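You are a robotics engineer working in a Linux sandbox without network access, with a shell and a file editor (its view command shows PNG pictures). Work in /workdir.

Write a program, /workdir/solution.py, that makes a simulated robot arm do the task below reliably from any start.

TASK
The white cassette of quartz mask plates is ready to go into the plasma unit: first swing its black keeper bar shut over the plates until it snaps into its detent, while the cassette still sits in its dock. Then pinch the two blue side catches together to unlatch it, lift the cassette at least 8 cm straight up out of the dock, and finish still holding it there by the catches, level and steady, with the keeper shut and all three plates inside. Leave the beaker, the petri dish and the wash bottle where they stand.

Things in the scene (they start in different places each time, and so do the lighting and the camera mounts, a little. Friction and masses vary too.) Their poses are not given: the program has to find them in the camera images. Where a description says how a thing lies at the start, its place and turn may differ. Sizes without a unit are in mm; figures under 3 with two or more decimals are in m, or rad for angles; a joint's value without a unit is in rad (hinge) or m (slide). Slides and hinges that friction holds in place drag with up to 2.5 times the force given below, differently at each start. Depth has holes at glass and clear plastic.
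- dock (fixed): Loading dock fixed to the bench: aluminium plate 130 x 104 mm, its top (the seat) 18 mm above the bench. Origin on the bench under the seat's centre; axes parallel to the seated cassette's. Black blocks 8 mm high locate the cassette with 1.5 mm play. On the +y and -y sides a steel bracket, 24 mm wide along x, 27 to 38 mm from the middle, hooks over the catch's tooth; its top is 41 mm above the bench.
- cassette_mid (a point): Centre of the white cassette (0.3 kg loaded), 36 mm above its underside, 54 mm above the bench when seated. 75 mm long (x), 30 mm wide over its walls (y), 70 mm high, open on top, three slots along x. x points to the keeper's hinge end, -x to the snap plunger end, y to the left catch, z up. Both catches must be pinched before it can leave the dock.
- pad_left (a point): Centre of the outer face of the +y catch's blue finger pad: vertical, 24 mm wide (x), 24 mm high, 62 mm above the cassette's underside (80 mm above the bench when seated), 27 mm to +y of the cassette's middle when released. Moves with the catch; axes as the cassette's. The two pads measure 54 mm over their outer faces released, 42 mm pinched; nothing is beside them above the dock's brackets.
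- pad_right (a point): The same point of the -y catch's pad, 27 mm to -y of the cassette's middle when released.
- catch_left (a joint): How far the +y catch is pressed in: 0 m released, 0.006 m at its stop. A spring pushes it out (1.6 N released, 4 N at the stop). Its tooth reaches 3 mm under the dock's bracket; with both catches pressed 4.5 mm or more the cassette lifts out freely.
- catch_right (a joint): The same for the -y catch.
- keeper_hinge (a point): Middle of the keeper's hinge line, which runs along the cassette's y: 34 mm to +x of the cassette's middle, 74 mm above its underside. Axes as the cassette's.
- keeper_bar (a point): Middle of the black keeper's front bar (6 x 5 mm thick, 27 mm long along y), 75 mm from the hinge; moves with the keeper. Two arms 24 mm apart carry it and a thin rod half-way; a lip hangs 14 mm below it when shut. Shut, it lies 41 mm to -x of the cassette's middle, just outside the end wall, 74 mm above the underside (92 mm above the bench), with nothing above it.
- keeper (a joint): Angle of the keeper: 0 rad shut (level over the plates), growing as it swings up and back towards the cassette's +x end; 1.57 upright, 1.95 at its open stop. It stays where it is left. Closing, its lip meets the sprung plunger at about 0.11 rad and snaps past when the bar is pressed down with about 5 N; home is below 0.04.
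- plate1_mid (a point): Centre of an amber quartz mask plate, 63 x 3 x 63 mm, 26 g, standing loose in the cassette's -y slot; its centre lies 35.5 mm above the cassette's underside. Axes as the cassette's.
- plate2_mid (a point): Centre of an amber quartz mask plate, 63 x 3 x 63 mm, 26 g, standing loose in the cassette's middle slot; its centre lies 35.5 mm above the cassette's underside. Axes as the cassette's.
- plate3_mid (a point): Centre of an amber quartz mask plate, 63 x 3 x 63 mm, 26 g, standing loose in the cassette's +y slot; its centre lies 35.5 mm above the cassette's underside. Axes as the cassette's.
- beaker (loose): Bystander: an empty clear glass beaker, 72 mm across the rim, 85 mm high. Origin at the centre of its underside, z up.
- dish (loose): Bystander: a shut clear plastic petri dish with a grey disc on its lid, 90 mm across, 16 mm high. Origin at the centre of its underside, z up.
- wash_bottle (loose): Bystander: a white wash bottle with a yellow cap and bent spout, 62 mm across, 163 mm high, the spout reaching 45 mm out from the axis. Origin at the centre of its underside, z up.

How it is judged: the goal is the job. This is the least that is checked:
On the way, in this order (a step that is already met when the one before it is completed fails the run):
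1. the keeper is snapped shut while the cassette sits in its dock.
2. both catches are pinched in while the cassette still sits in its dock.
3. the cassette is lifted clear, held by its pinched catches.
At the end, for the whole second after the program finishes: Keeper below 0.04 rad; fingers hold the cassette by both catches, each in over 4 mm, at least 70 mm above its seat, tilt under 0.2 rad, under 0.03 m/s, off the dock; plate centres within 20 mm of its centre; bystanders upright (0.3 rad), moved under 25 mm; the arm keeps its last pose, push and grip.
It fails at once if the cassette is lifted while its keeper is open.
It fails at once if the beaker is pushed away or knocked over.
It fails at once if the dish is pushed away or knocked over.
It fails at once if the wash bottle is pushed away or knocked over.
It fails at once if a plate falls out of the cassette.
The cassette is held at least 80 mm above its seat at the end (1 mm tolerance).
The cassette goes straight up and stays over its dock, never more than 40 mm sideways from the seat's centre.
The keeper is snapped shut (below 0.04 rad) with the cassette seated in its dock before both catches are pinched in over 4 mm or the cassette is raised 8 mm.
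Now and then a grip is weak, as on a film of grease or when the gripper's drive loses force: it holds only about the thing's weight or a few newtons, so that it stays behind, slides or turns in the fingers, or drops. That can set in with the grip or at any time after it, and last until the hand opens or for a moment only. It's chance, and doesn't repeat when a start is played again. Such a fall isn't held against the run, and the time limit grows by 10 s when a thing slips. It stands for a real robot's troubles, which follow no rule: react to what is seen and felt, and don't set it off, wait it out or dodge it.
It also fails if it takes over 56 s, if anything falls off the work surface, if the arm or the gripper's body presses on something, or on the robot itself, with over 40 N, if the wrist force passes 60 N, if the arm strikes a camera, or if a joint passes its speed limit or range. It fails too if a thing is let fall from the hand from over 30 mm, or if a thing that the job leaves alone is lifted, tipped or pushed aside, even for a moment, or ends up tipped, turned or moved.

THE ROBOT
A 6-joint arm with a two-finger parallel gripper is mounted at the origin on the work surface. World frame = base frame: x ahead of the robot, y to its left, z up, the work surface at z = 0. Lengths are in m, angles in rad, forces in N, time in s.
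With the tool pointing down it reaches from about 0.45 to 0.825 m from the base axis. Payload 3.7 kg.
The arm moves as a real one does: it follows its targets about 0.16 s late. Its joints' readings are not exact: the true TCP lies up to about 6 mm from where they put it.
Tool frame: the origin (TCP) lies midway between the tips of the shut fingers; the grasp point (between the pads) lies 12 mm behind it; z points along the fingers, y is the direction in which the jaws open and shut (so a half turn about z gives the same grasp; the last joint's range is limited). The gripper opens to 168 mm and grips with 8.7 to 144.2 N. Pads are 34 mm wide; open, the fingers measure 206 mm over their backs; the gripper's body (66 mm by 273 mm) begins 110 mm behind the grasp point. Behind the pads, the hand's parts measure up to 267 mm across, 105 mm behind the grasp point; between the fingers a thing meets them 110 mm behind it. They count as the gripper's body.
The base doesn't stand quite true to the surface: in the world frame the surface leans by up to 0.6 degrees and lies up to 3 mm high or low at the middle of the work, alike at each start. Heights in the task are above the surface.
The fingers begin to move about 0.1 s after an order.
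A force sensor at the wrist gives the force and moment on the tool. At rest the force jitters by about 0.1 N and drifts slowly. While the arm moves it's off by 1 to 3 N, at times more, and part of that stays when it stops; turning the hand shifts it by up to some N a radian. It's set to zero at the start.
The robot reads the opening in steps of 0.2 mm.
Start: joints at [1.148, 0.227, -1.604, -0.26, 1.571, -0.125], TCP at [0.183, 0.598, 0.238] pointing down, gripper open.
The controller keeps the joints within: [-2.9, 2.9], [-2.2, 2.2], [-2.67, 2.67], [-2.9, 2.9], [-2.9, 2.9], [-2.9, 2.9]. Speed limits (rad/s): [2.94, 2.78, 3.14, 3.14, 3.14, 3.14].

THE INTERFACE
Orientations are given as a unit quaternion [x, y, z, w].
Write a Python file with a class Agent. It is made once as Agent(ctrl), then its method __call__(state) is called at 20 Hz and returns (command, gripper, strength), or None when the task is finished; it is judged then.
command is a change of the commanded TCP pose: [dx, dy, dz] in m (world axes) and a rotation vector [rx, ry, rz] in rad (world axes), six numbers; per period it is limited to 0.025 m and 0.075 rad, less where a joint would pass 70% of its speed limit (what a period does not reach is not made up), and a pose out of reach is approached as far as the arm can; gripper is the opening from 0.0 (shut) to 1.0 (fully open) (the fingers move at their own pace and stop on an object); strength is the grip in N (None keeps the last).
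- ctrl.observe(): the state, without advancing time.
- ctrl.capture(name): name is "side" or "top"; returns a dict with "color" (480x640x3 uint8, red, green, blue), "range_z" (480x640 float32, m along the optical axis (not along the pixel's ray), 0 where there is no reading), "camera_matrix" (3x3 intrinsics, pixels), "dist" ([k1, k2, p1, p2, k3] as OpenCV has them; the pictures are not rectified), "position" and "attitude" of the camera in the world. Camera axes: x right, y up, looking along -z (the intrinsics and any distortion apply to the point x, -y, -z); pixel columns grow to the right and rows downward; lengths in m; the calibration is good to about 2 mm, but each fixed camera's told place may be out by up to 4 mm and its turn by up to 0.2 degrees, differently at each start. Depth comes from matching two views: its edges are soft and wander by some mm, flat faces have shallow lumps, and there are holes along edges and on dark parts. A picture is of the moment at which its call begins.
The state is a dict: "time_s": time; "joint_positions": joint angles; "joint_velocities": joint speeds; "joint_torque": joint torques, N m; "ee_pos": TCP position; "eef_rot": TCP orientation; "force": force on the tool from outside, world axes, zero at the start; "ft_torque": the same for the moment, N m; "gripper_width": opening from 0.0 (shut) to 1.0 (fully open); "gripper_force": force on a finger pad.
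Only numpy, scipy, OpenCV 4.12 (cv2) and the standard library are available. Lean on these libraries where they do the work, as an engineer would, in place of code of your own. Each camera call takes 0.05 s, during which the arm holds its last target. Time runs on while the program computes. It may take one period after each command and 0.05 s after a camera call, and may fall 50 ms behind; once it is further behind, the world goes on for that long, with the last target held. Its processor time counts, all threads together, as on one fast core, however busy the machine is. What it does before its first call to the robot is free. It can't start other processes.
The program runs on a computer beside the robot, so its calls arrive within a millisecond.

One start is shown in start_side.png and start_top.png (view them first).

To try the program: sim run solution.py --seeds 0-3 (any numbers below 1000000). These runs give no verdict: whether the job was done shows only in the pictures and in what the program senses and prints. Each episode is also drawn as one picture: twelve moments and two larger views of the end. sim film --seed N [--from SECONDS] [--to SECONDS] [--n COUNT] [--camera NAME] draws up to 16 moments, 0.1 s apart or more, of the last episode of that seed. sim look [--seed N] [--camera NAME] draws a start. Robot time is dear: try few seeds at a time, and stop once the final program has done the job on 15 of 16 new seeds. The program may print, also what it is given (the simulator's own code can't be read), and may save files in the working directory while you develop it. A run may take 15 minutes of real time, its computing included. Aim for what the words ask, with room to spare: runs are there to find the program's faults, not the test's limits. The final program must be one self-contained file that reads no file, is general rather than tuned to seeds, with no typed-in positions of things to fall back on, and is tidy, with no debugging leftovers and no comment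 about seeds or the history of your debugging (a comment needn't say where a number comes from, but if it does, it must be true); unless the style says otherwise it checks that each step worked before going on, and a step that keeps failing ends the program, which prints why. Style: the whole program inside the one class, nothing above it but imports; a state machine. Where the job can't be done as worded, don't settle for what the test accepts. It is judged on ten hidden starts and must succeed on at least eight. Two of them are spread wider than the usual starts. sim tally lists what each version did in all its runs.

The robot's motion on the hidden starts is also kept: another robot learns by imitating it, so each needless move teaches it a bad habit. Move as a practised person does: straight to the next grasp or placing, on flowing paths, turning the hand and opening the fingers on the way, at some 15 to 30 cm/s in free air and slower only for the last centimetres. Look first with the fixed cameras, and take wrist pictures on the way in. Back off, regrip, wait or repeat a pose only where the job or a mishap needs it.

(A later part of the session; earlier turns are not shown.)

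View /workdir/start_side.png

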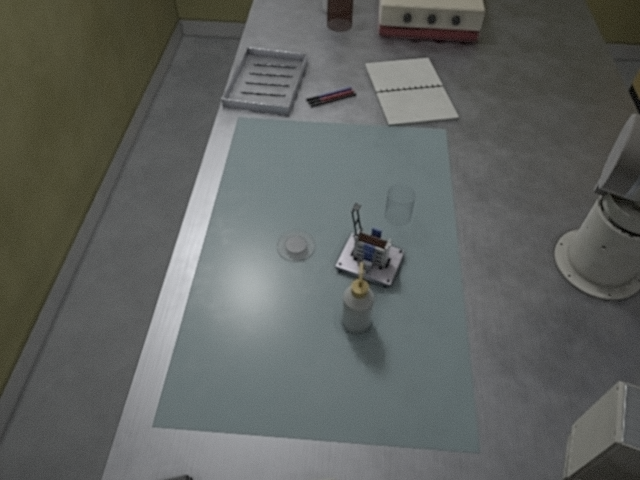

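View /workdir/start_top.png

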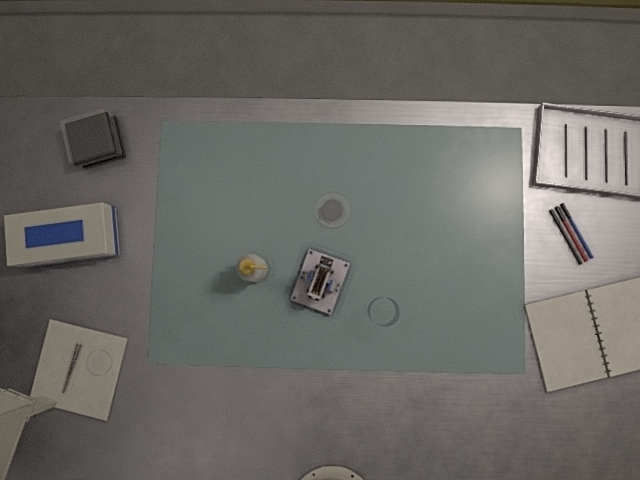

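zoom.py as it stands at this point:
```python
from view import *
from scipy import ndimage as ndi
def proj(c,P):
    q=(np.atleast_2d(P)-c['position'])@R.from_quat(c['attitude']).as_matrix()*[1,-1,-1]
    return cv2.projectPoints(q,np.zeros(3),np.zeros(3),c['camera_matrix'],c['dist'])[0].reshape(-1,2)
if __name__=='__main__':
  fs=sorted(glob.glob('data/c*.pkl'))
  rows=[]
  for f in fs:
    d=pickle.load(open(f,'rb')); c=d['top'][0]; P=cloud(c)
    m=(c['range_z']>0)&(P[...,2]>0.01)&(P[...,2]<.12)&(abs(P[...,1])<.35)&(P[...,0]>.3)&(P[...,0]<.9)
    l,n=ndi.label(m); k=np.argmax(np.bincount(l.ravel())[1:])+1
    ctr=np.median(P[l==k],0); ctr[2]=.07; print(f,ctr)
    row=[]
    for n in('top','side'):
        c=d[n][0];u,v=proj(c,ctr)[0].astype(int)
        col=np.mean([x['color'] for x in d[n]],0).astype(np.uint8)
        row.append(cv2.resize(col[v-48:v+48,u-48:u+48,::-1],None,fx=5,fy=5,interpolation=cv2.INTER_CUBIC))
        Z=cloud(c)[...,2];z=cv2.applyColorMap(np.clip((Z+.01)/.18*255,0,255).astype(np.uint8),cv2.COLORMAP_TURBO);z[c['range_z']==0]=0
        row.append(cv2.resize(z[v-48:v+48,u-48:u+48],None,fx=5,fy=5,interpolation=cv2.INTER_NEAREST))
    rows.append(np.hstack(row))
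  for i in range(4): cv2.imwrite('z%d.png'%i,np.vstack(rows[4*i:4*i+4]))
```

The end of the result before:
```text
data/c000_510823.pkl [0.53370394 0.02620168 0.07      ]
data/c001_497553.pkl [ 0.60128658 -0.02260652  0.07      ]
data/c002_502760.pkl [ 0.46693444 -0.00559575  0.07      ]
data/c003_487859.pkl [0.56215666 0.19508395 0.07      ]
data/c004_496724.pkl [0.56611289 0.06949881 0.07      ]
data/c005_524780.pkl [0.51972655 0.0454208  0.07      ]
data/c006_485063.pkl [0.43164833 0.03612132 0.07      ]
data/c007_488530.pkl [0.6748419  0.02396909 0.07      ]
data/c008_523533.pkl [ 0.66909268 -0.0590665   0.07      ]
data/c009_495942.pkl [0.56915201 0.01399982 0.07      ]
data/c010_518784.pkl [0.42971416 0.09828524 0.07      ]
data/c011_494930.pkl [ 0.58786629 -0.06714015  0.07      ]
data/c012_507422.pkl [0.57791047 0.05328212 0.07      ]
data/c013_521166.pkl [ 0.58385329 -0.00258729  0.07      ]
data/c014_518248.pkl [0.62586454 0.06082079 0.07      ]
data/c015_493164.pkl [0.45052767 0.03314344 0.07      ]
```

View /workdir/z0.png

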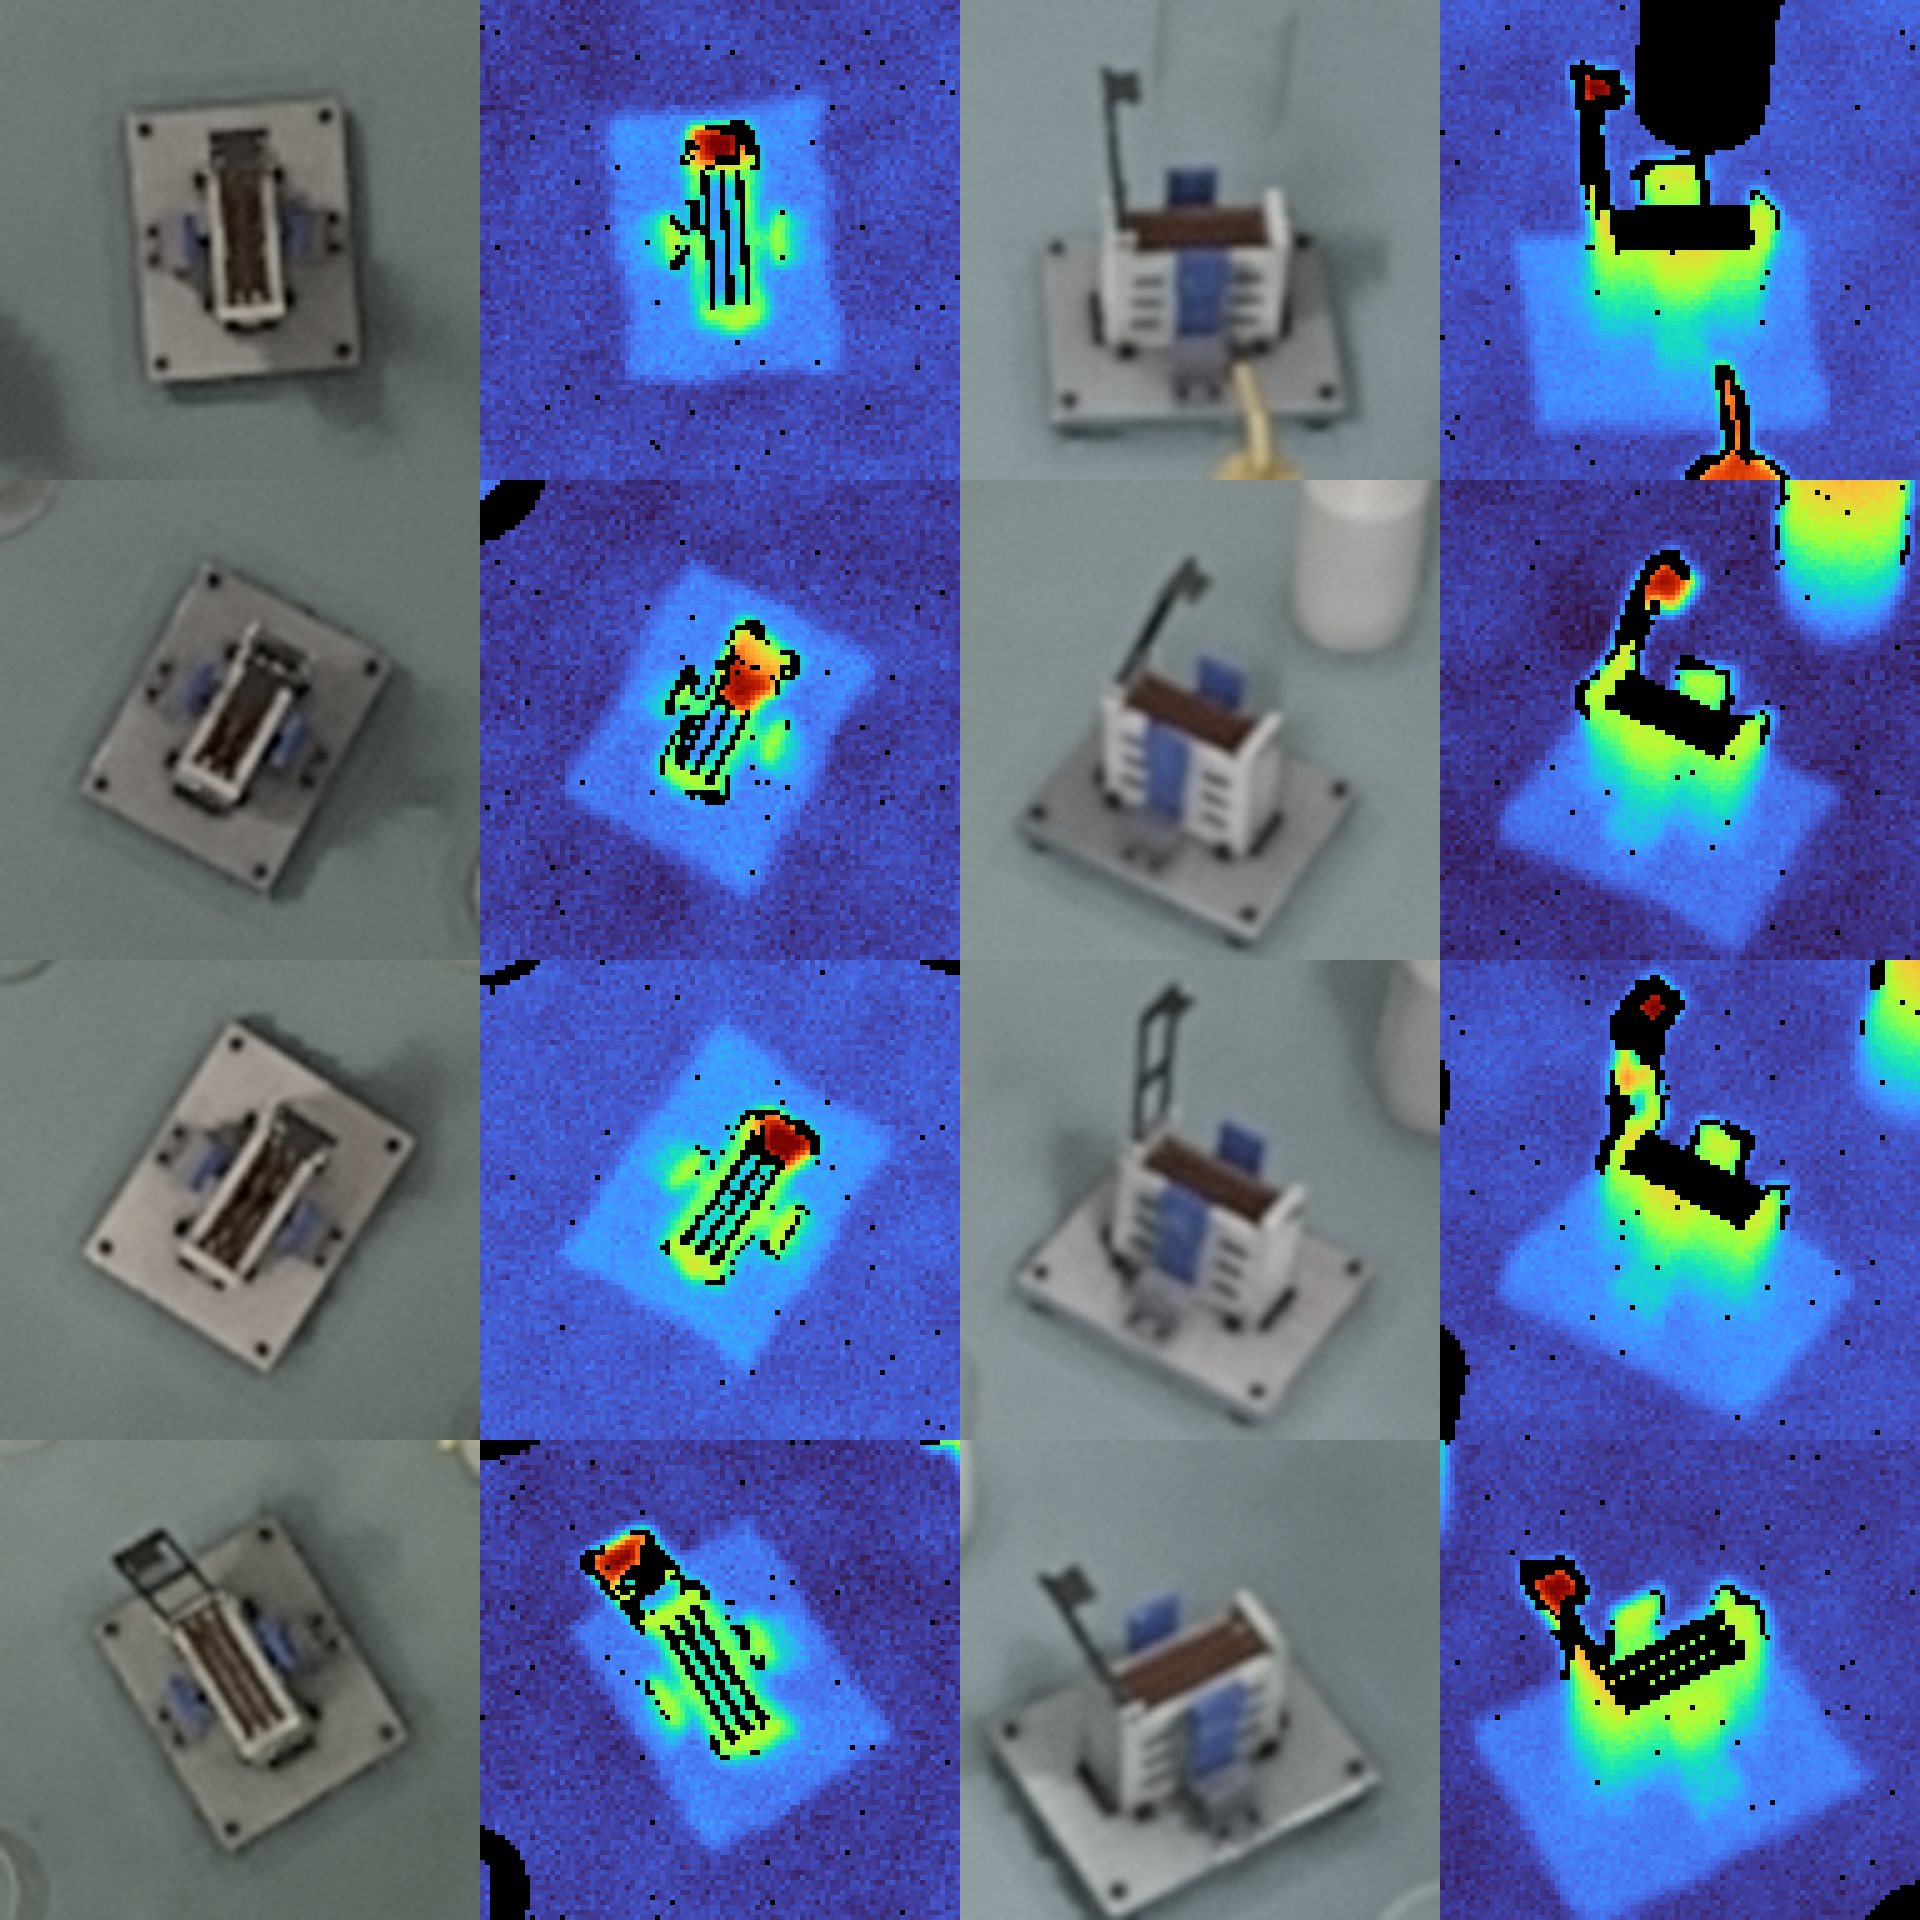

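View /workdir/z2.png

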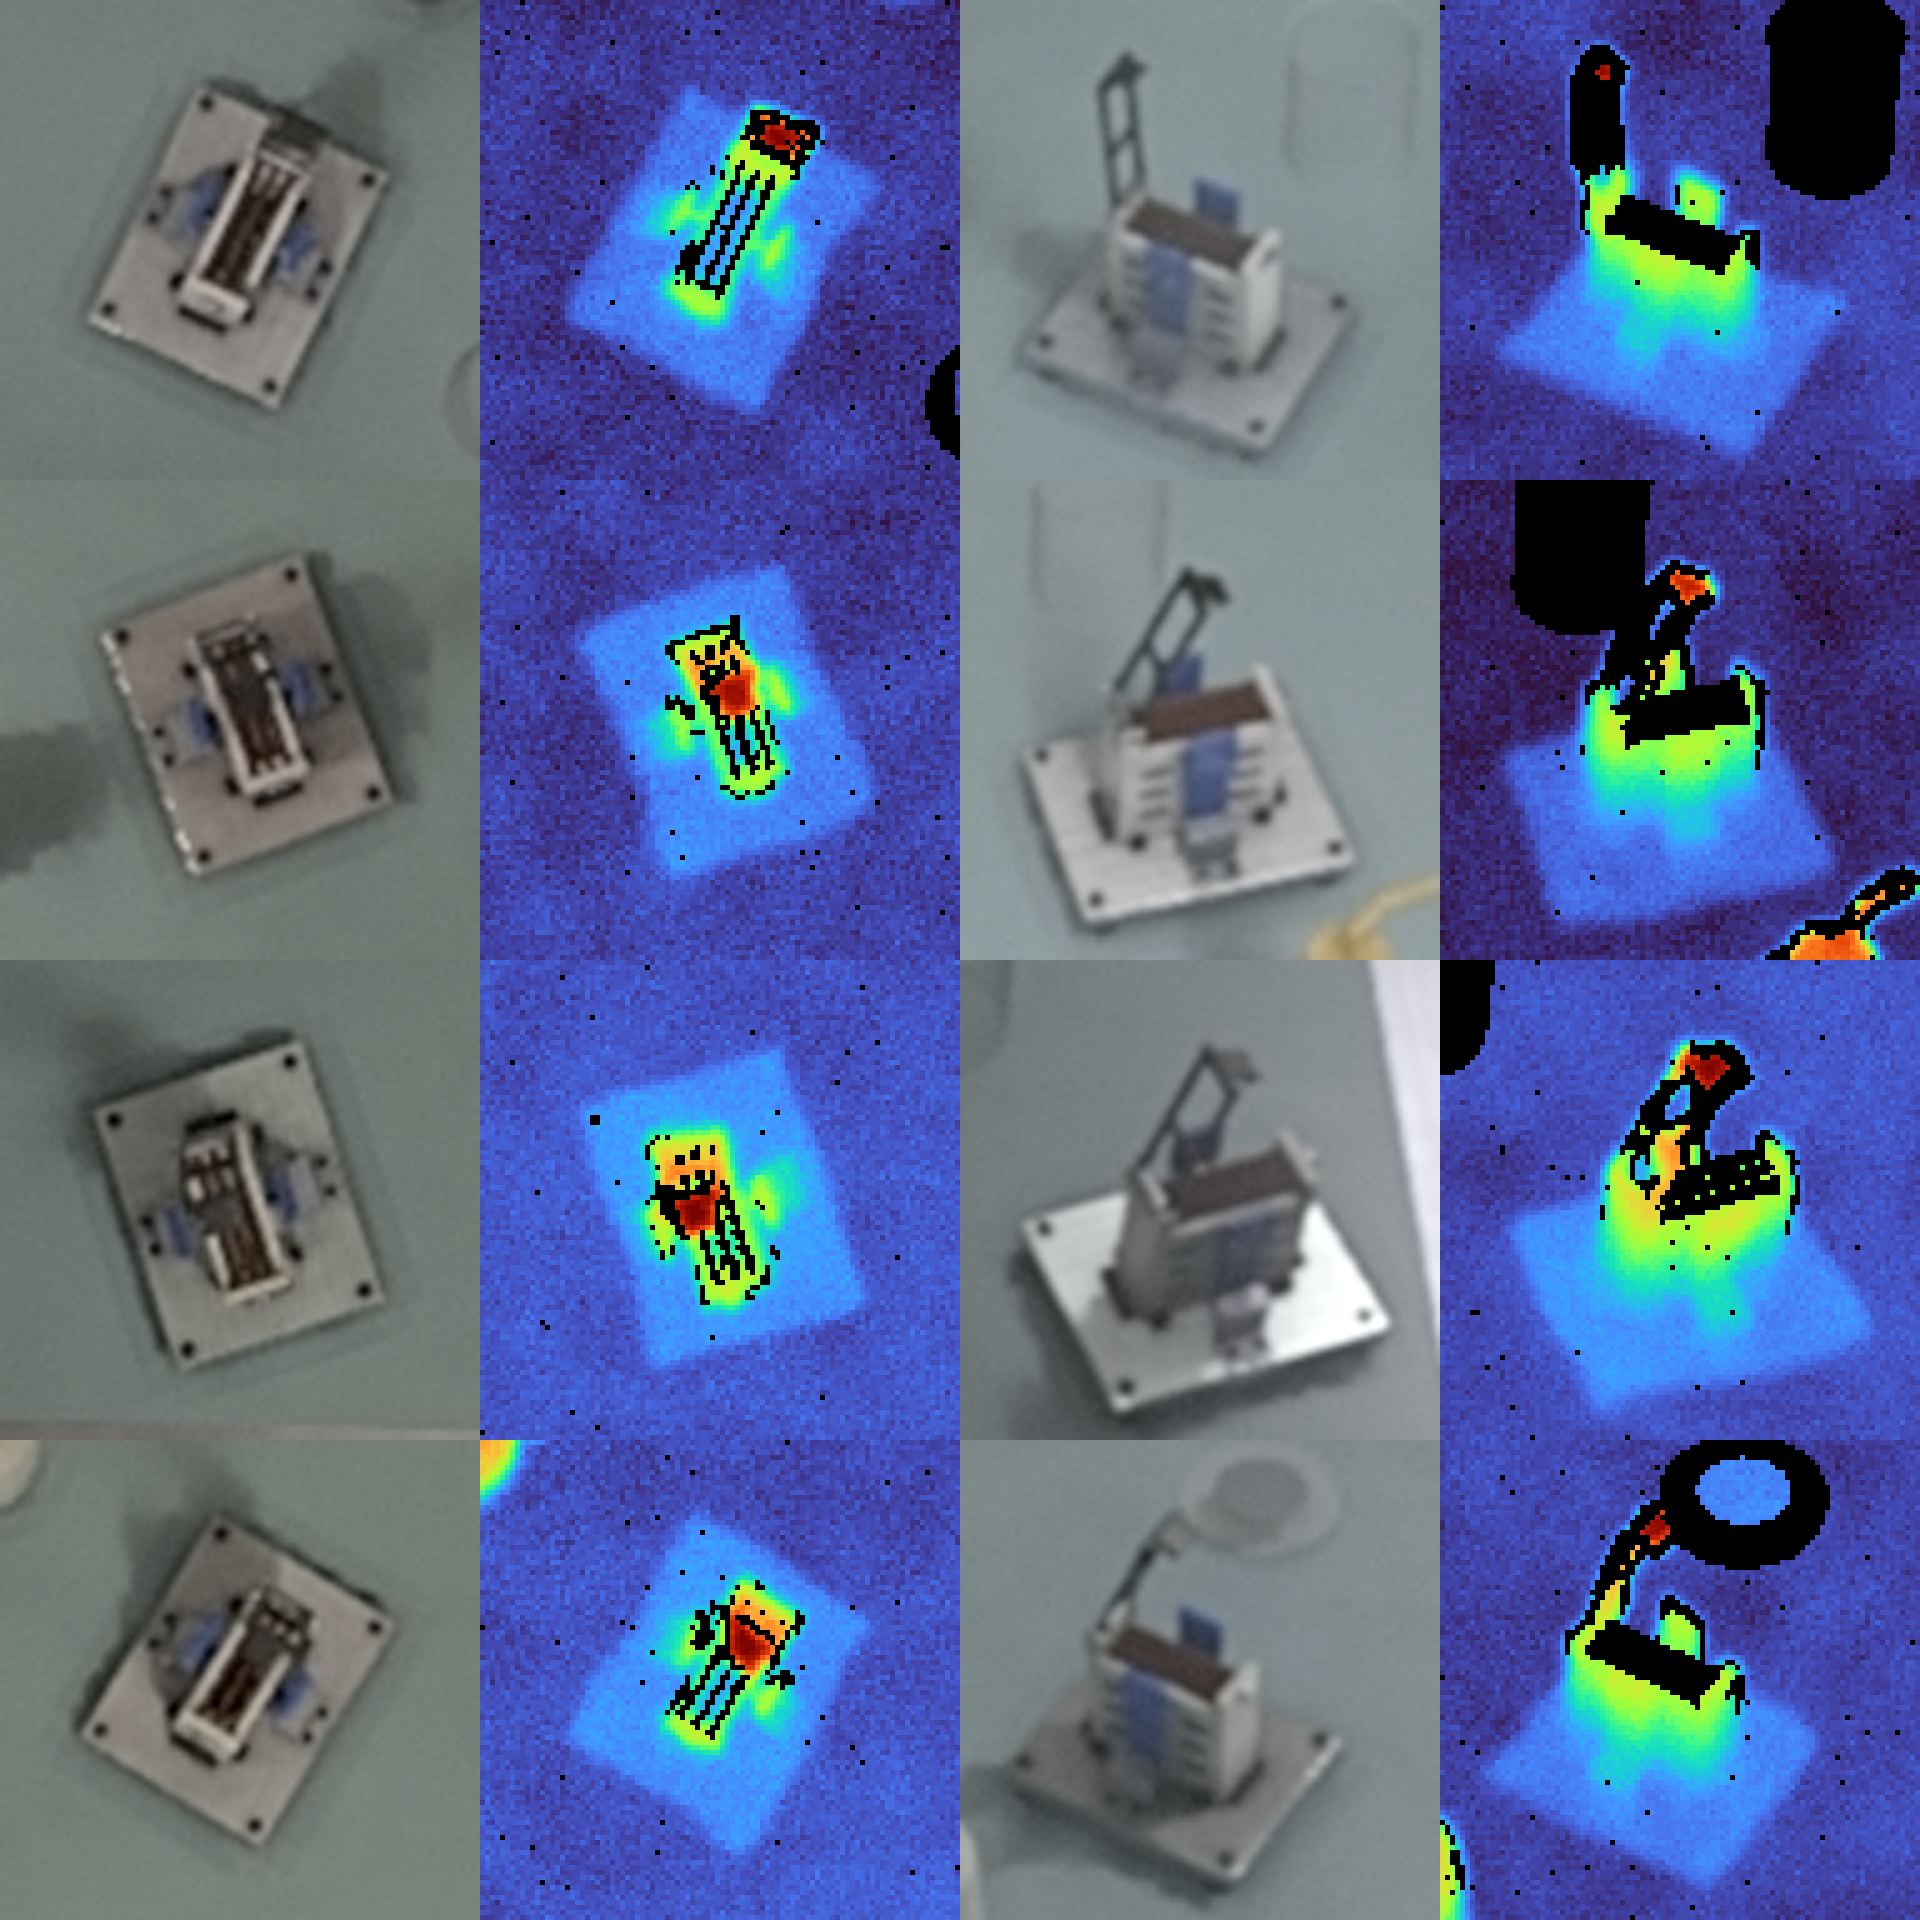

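```bash
cd /workdir; cat > p1.py <<'E'
from zoom import *
from scipy.optimize import least_squares
np.set_printoptions(precision=4,suppress=True,linewidth=200)
def plane(P,ok):
    r=np.hypot(P[...,0],P[...,1])
    p=P[ok&(P[...,0]>.3)&(r<.85)&(abs(P[...,1])<.4)&(abs(P[...,2])<.02)][::7]
    A=np.c_[p[:,:2]-[.55,0],np.ones(len(p))];k=np.ones(len(p),bool)
    for t in(.008,.005,.004):
        c=np.linalg.lstsq(A[k],p[k,2],rcond=None)[0];k=abs(A@c-p[:,2])<t
    return c
def ray(c,uv,z):
    n=cv2.undistortPoints(np.array(uv,float).reshape(-1,1,2),c['camera_matrix'],c['dist']).reshape(-1,2)
    d=np.c_[n[:,0],-n[:,1],-np.ones(len(n))]@R.from_quat(c['attitude']).as_matrix().T
    return c['position']+d*((z-c['position'][2])/d[:,2])[:,None]
tiles=[]
for f in sorted(glob.glob('data/c*.pkl')):
    d=pickle.load(open(f,'rb'));out=[];
    for n in('top','side'):
        c=d[n][0];P=cloud(c);ok=c['range_z']>0;pl=plane(P,ok)
        H=P[...,2]-((P[...,:2]-[.55,0])@pl[:2]+pl[2])
        if n=='top':
            m=(ok&(H>.009)&(H<.028)&(abs(P[...,1])<.35)&(P[...,0]>.3)&(P[...,0]<.9)).astype(np.uint8)
            m=cv2.morphologyEx(m,cv2.MORPH_OPEN,np.ones((3,3)))
            l,_=ndi.label(m); k=np.argmax(np.bincount(l.ravel())[1:])+1
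            (cx,cy),(w,h),a=cv2.minAreaRect((P[l==k][:,:2]*1000).astype(np.float32))
            if w<h:w,h,a=h,w,a+90
            a=np.radians((a+90)%180-90);ctr=np.array([cx,cy])/1000
            Rz=R.from_euler('z',a).as_matrix()
            q=(P-[*ctr,0])@Rz; q[...,2]=H
            b=q[ok&(H>.11)&(np.hypot(q[...,0],q[...,1])<.3)&(np.hypot(q[...,0],q[...,1])>.085)]
            print(f[5:9],'rect',ctr,round(w),round(h),round(np.degrees(a),1),'bottle',np.median(b,0),'nearest',b[np.argmin(np.hypot(b[:,0],b[:,1]))])
        z0=(ctr-[.55,0])@pl[:2]+pl[2]
        q=(P-[*ctr,0])@Rz
        zs=np.median(P[ok&(abs(q[...,0])<.058)&(abs(q[...,1])<.045)&(H<.025)&(H>.01)][:,2])
        g=np.stack(np.meshgrid(np.arange(-80,80,.5),np.arange(-70,70,.5)),-1)/1000
        W=np.c_[g.reshape(-1,2),np.zeros(g.size//2)]@Rz.T+[*ctr,z0+.018]
        uv=proj(c,W).reshape(*g.shape).astype(np.float32)
        im=cv2.remap(c['color'],uv[...,0],uv[...,1],cv2.INTER_CUBIC)
        gr=np.log(im.mean(2).astype(np.float32)+5);dog=cv2.GaussianBlur(gr,(0,0),4)-cv2.GaussianBlur(gr,(0,0),7)
        pts=[]
        for sx in(-1,1):
          for sy in(-1,1):
            m=np.hypot(g[...,0]-sx*.056,g[...,1]-sy*.043)<.011
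            i=np.argmin(np.where(m,dog,9));pts.append([*g.reshape(-1,2)[i]*1000,dog.ravel()[i]*100])
        pts=np.array(pts)
        print('   ',n,pl,'seat',round((zs-z0)*1000,1),'mean',pts[:,:2].mean(0),'half',abs(pts[:,:2]-pts[:,:2].mean(0)).mean(0),pts[:,2].round(1))
        tiles.append(im[...,::-1])
cv2.imwrite('t.png',np.vstack([np.hstack(tiles[i:i+6]) for i in range(0,30,6)]))
E
python p1.py
```

View /workdir/t.png

```text
c000 rect [0.5382 0.0277] 133 104 6.1 bottle [-0.0021  0.1731  0.1299] nearest [0.0014 0.1393 0.1103]
    top [-0.0058 -0.0053  0.0034] seat 18.5 mean [ 0.    -0.125] half [56.75  44.125] [-41.4 -33.7 -39.6 -46.3]
    side [-0.005  -0.0078  0.005 ] seat 18.1 mean [-1.     1.375] half [56.75  44.125] [-32.7 -23.5 -17.8 -19.7]
c001 rect [ 0.6064 -0.0241] 137 110 -27.0 bottle [-0.0058 -0.1644  0.1283] nearest [-0.0004 -0.1447  0.1102]
    top [-0.0027 -0.0029  0.0016] seat 18.5 mean [-1.625  1.875] half [57.125 44.375] [-31.  -40.9 -36.2 -45.8]
    side [-0.0003 -0.002  -0.0015] seat 17.6 mean [-0.875  4.375] half [56.875 43.375] [-21.4 -23.3 -20.6 -22.4]
c002 rect [ 0.4693 -0.0097] 134 105 -34.1 bottle [-0.0209 -0.1815  0.1279] nearest [-0.0125 -0.1617  0.1102]
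    top [-0.0041 -0.0022  0.0078] seat 18.4 mean [0.5  0.75] half [56.75 43.75] [-37.9 -39.8 -49.  -39.4]
    side [-0.0091 -0.003   0.0037] seat 18.3 mean [-5.625 -2.   ] half [55.125 44.25 ] [-21.9 -20.5 -18.6 -21.1]
c003 rect [0.5668 0.199 ] 133 108 31.7 bottle [ 0.0326 -0.1785  0.1299] nearest [ 0.0339 -0.1466  0.1177]
    top [-0.0069  0.0013  0.0011] seat 17.3 mean [1.75 0.  ] half [57. 44.] [-26.8 -32.1 -32.9 -32.7]
    side [-0.0064 -0.0048  0.0015] seat 18.4 mean [-0.5   -4.375] half [56.5   39.625] [-18.1 -23.1 -21.8 -25.5]
c004 rect [0.57   0.0716] 130 108 -15.8 bottle [0.0047 0.166  0.13  ] nearest [0.003  0.1484 0.1127]
    top [-0.0051 -0.0026  0.0026] seat 17.7 mean [1.    0.375] half [56.75  43.875] [-39.  -43.7 -47.6 -44.6]
    side [-0.0025 -0.0019  0.0018] seat 17.5 mean [ 3. -1.] half [57.5  44.25] [-19.4 -21.7 -15.6 -24. ]
c005 rect [0.5227 0.0465] 128 103 -8.7 bottle [ 0.0298 -0.1806  0.1296] nearest [ 0.0269 -0.165   0.112 ]
    top [-0.0056 -0.0063  0.0075] seat 18.2 mean [0.125 0.875] half [56.875 43.875] [-32.3 -35.7 -32.9 -33.9]
    side [-0.0026 -0.0046  0.0068] seat 17.9 mean [1.5  6.25] half [56.75 44.  ] [-28.8 -27.  -23.5 -25.1]
c006 rect [0.4328 0.0356] 132 105 -19.2 bottle [-0.0056 -0.1799  0.1306] nearest [-0.0112 -0.1595  0.1102]
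    top [-0.0034 -0.0037  0.0062] seat 17.7 mean [1.625 0.25 ] half [56.625 43.75 ] [-53.2 -47.8 -34.4 -40.5]
    side [-0.005  -0.0048  0.0026] seat 18.8 mean [3.25  1.625] half [57.    44.375] [-15.  -19.3 -17.4 -19.4]
c007 rect [0.6846 0.0205] 134 108 -30.1 bottle [0.0515 0.1868 0.1286] nearest [0.05   0.1648 0.1116]
    top [-0.0075 -0.0028  0.0017] seat 18.4 mean [1.5 2.5] half [56.75 43.75] [-30.8 -32.5 -35.3 -47.7]
    side [-0.0069 -0.0017 -0.0023] seat 17.9 mean [4.125 2.125] half [56.125 45.375] [-21.2 -20.  -11.  -17.1]
c008 rect [ 0.6746 -0.0613] 136 108 -27.1 bottle [ 0.1796 -0.0077  0.1296] nearest [ 0.1632 -0.0119  0.1112]
    top [-0.0065 -0.0002  0.0006] seat 18.3 mean [-0.625  2.375] half [56.625 44.125] [-29.7 -31.  -34.3 -27.9]
    side [-0.007  -0.0016  0.0002] seat 18.3 mean [-4.125  4.875] half [56.375 43.875] [-13.3 -13.  -11.4 -12.9]
c009 rect [0.5758 0.0105] 134 111 17.9 bottle [-0.0035  0.1769  0.1272] nearest [0.0025 0.1602 0.1108]
    top [-0.005  -0.0028  0.0025] seat 18.1 mean [1.75  1.125] half [57.    43.875] [-41.  -36.1 -34.1 -37.6]
    side [-0.007   0.0009 -0.0043] seat 18.3 mean [-0.5    2.375] half [55.75  43.375] [-16.1 -17.6 -14.9 -18.7]
c010 rect [0.4272 0.1035] 132 107 17.6 bottle [ 0.1646 -0.0276  0.1305] nearest [ 0.1467 -0.0084  0.1347]
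    top [-0.0062 -0.003   0.0068] seat 18.6 mean [-0.375 -0.375] half [56.875 43.875] [-50.4 -45.9 -50.4 -55.9]
    side [-0.0072 -0.0055  0.0046] seat 18.9 mean [-2.375  0.   ] half [54.625 48.   ] [ -9.8 -14.6 -19.3 -24.3]
c011 rect [ 0.5937 -0.0695] 137 108 -30.5 bottle [0.0353 0.1659 0.1293] nearest [0.0429 0.1422 0.1177]
    top [-0.0086 -0.0039  0.0066] seat 18.1 mean [0.5   1.625] half [56.75  43.875] [-36.2 -31.6 -35.1 -42.8]
    side [-0.0058 -0.0036  0.0019] seat 17.7 mean [9.    3.625] half [57.    43.375] [-17.1 -15.5 -12.7 -13. ]
c012 rect [0.5825 0.0539] 134 110 -22.6 bottle [0.1711 0.0426 0.1298] nearest [0.1499 0.043  0.1111]
    top [-0.0041 -0.0003 -0.0024] seat 18.6 mean [0.125 2.25 ] half [56.875 44.   ] [-44.9 -48.2 -41.  -41. ]
    side [-0.0058 -0.004   0.0056] seat 17.9 mean [-2.     0.125] half [54.    46.375] [-17.  -26.  -27.6 -12. ]
c013 rect [ 0.5893 -0.0097] 131 110 -16.5 bottle [0.014  0.1526 0.1287] nearest [0.0121 0.1356 0.1125]
    top [-0.0028 -0.0034  0.0046] seat 18.2 mean [0.875 3.   ] half [56.875 44.   ] [-32.6 -30.5 -33.7 -32.6]
    side [-0.0095 -0.0035  0.0016] seat 18.9 mean [-3.125 -4.25 ] half [56.875 46.25 ] [-18.2 -23.7  -4.6 -22.2]
c014 rect [0.6295 0.0641] 136 110 24.6 bottle [ 0.0152 -0.1517  0.1292] nearest [ 0.0189 -0.1319  0.1128]
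    top [-0.0064 -0.0034  0.0069] seat 18.3 mean [3.75 0.25] half [57.   43.75] [-43.8 -36.  -45.3 -38.9]
    side [-0.0054 -0.0052  0.0034] seat 17.9 mean [ 7.125 -3.625] half [55.625 42.375] [ -8.2 -26.5 -23.6 -25.7]
c015 rect [0.4554 0.0304] 132 109 -31.1 bottle [ 0.0014 -0.1513  0.1296] nearest [-0.0036 -0.1328  0.1117]
    top [-0.0084 -0.002   0.001 ] seat 17.8 mean [1.    0.625] half [57.    44.125] [-33.1 -27.7 -36.8 -29.5]
    side [-0.0089 -0.0039  0.0032] seat 18.7 mean [-3.625 -0.125] half [54.125 43.625] [-23.8 -25.7 -20.6 -23. ]
```

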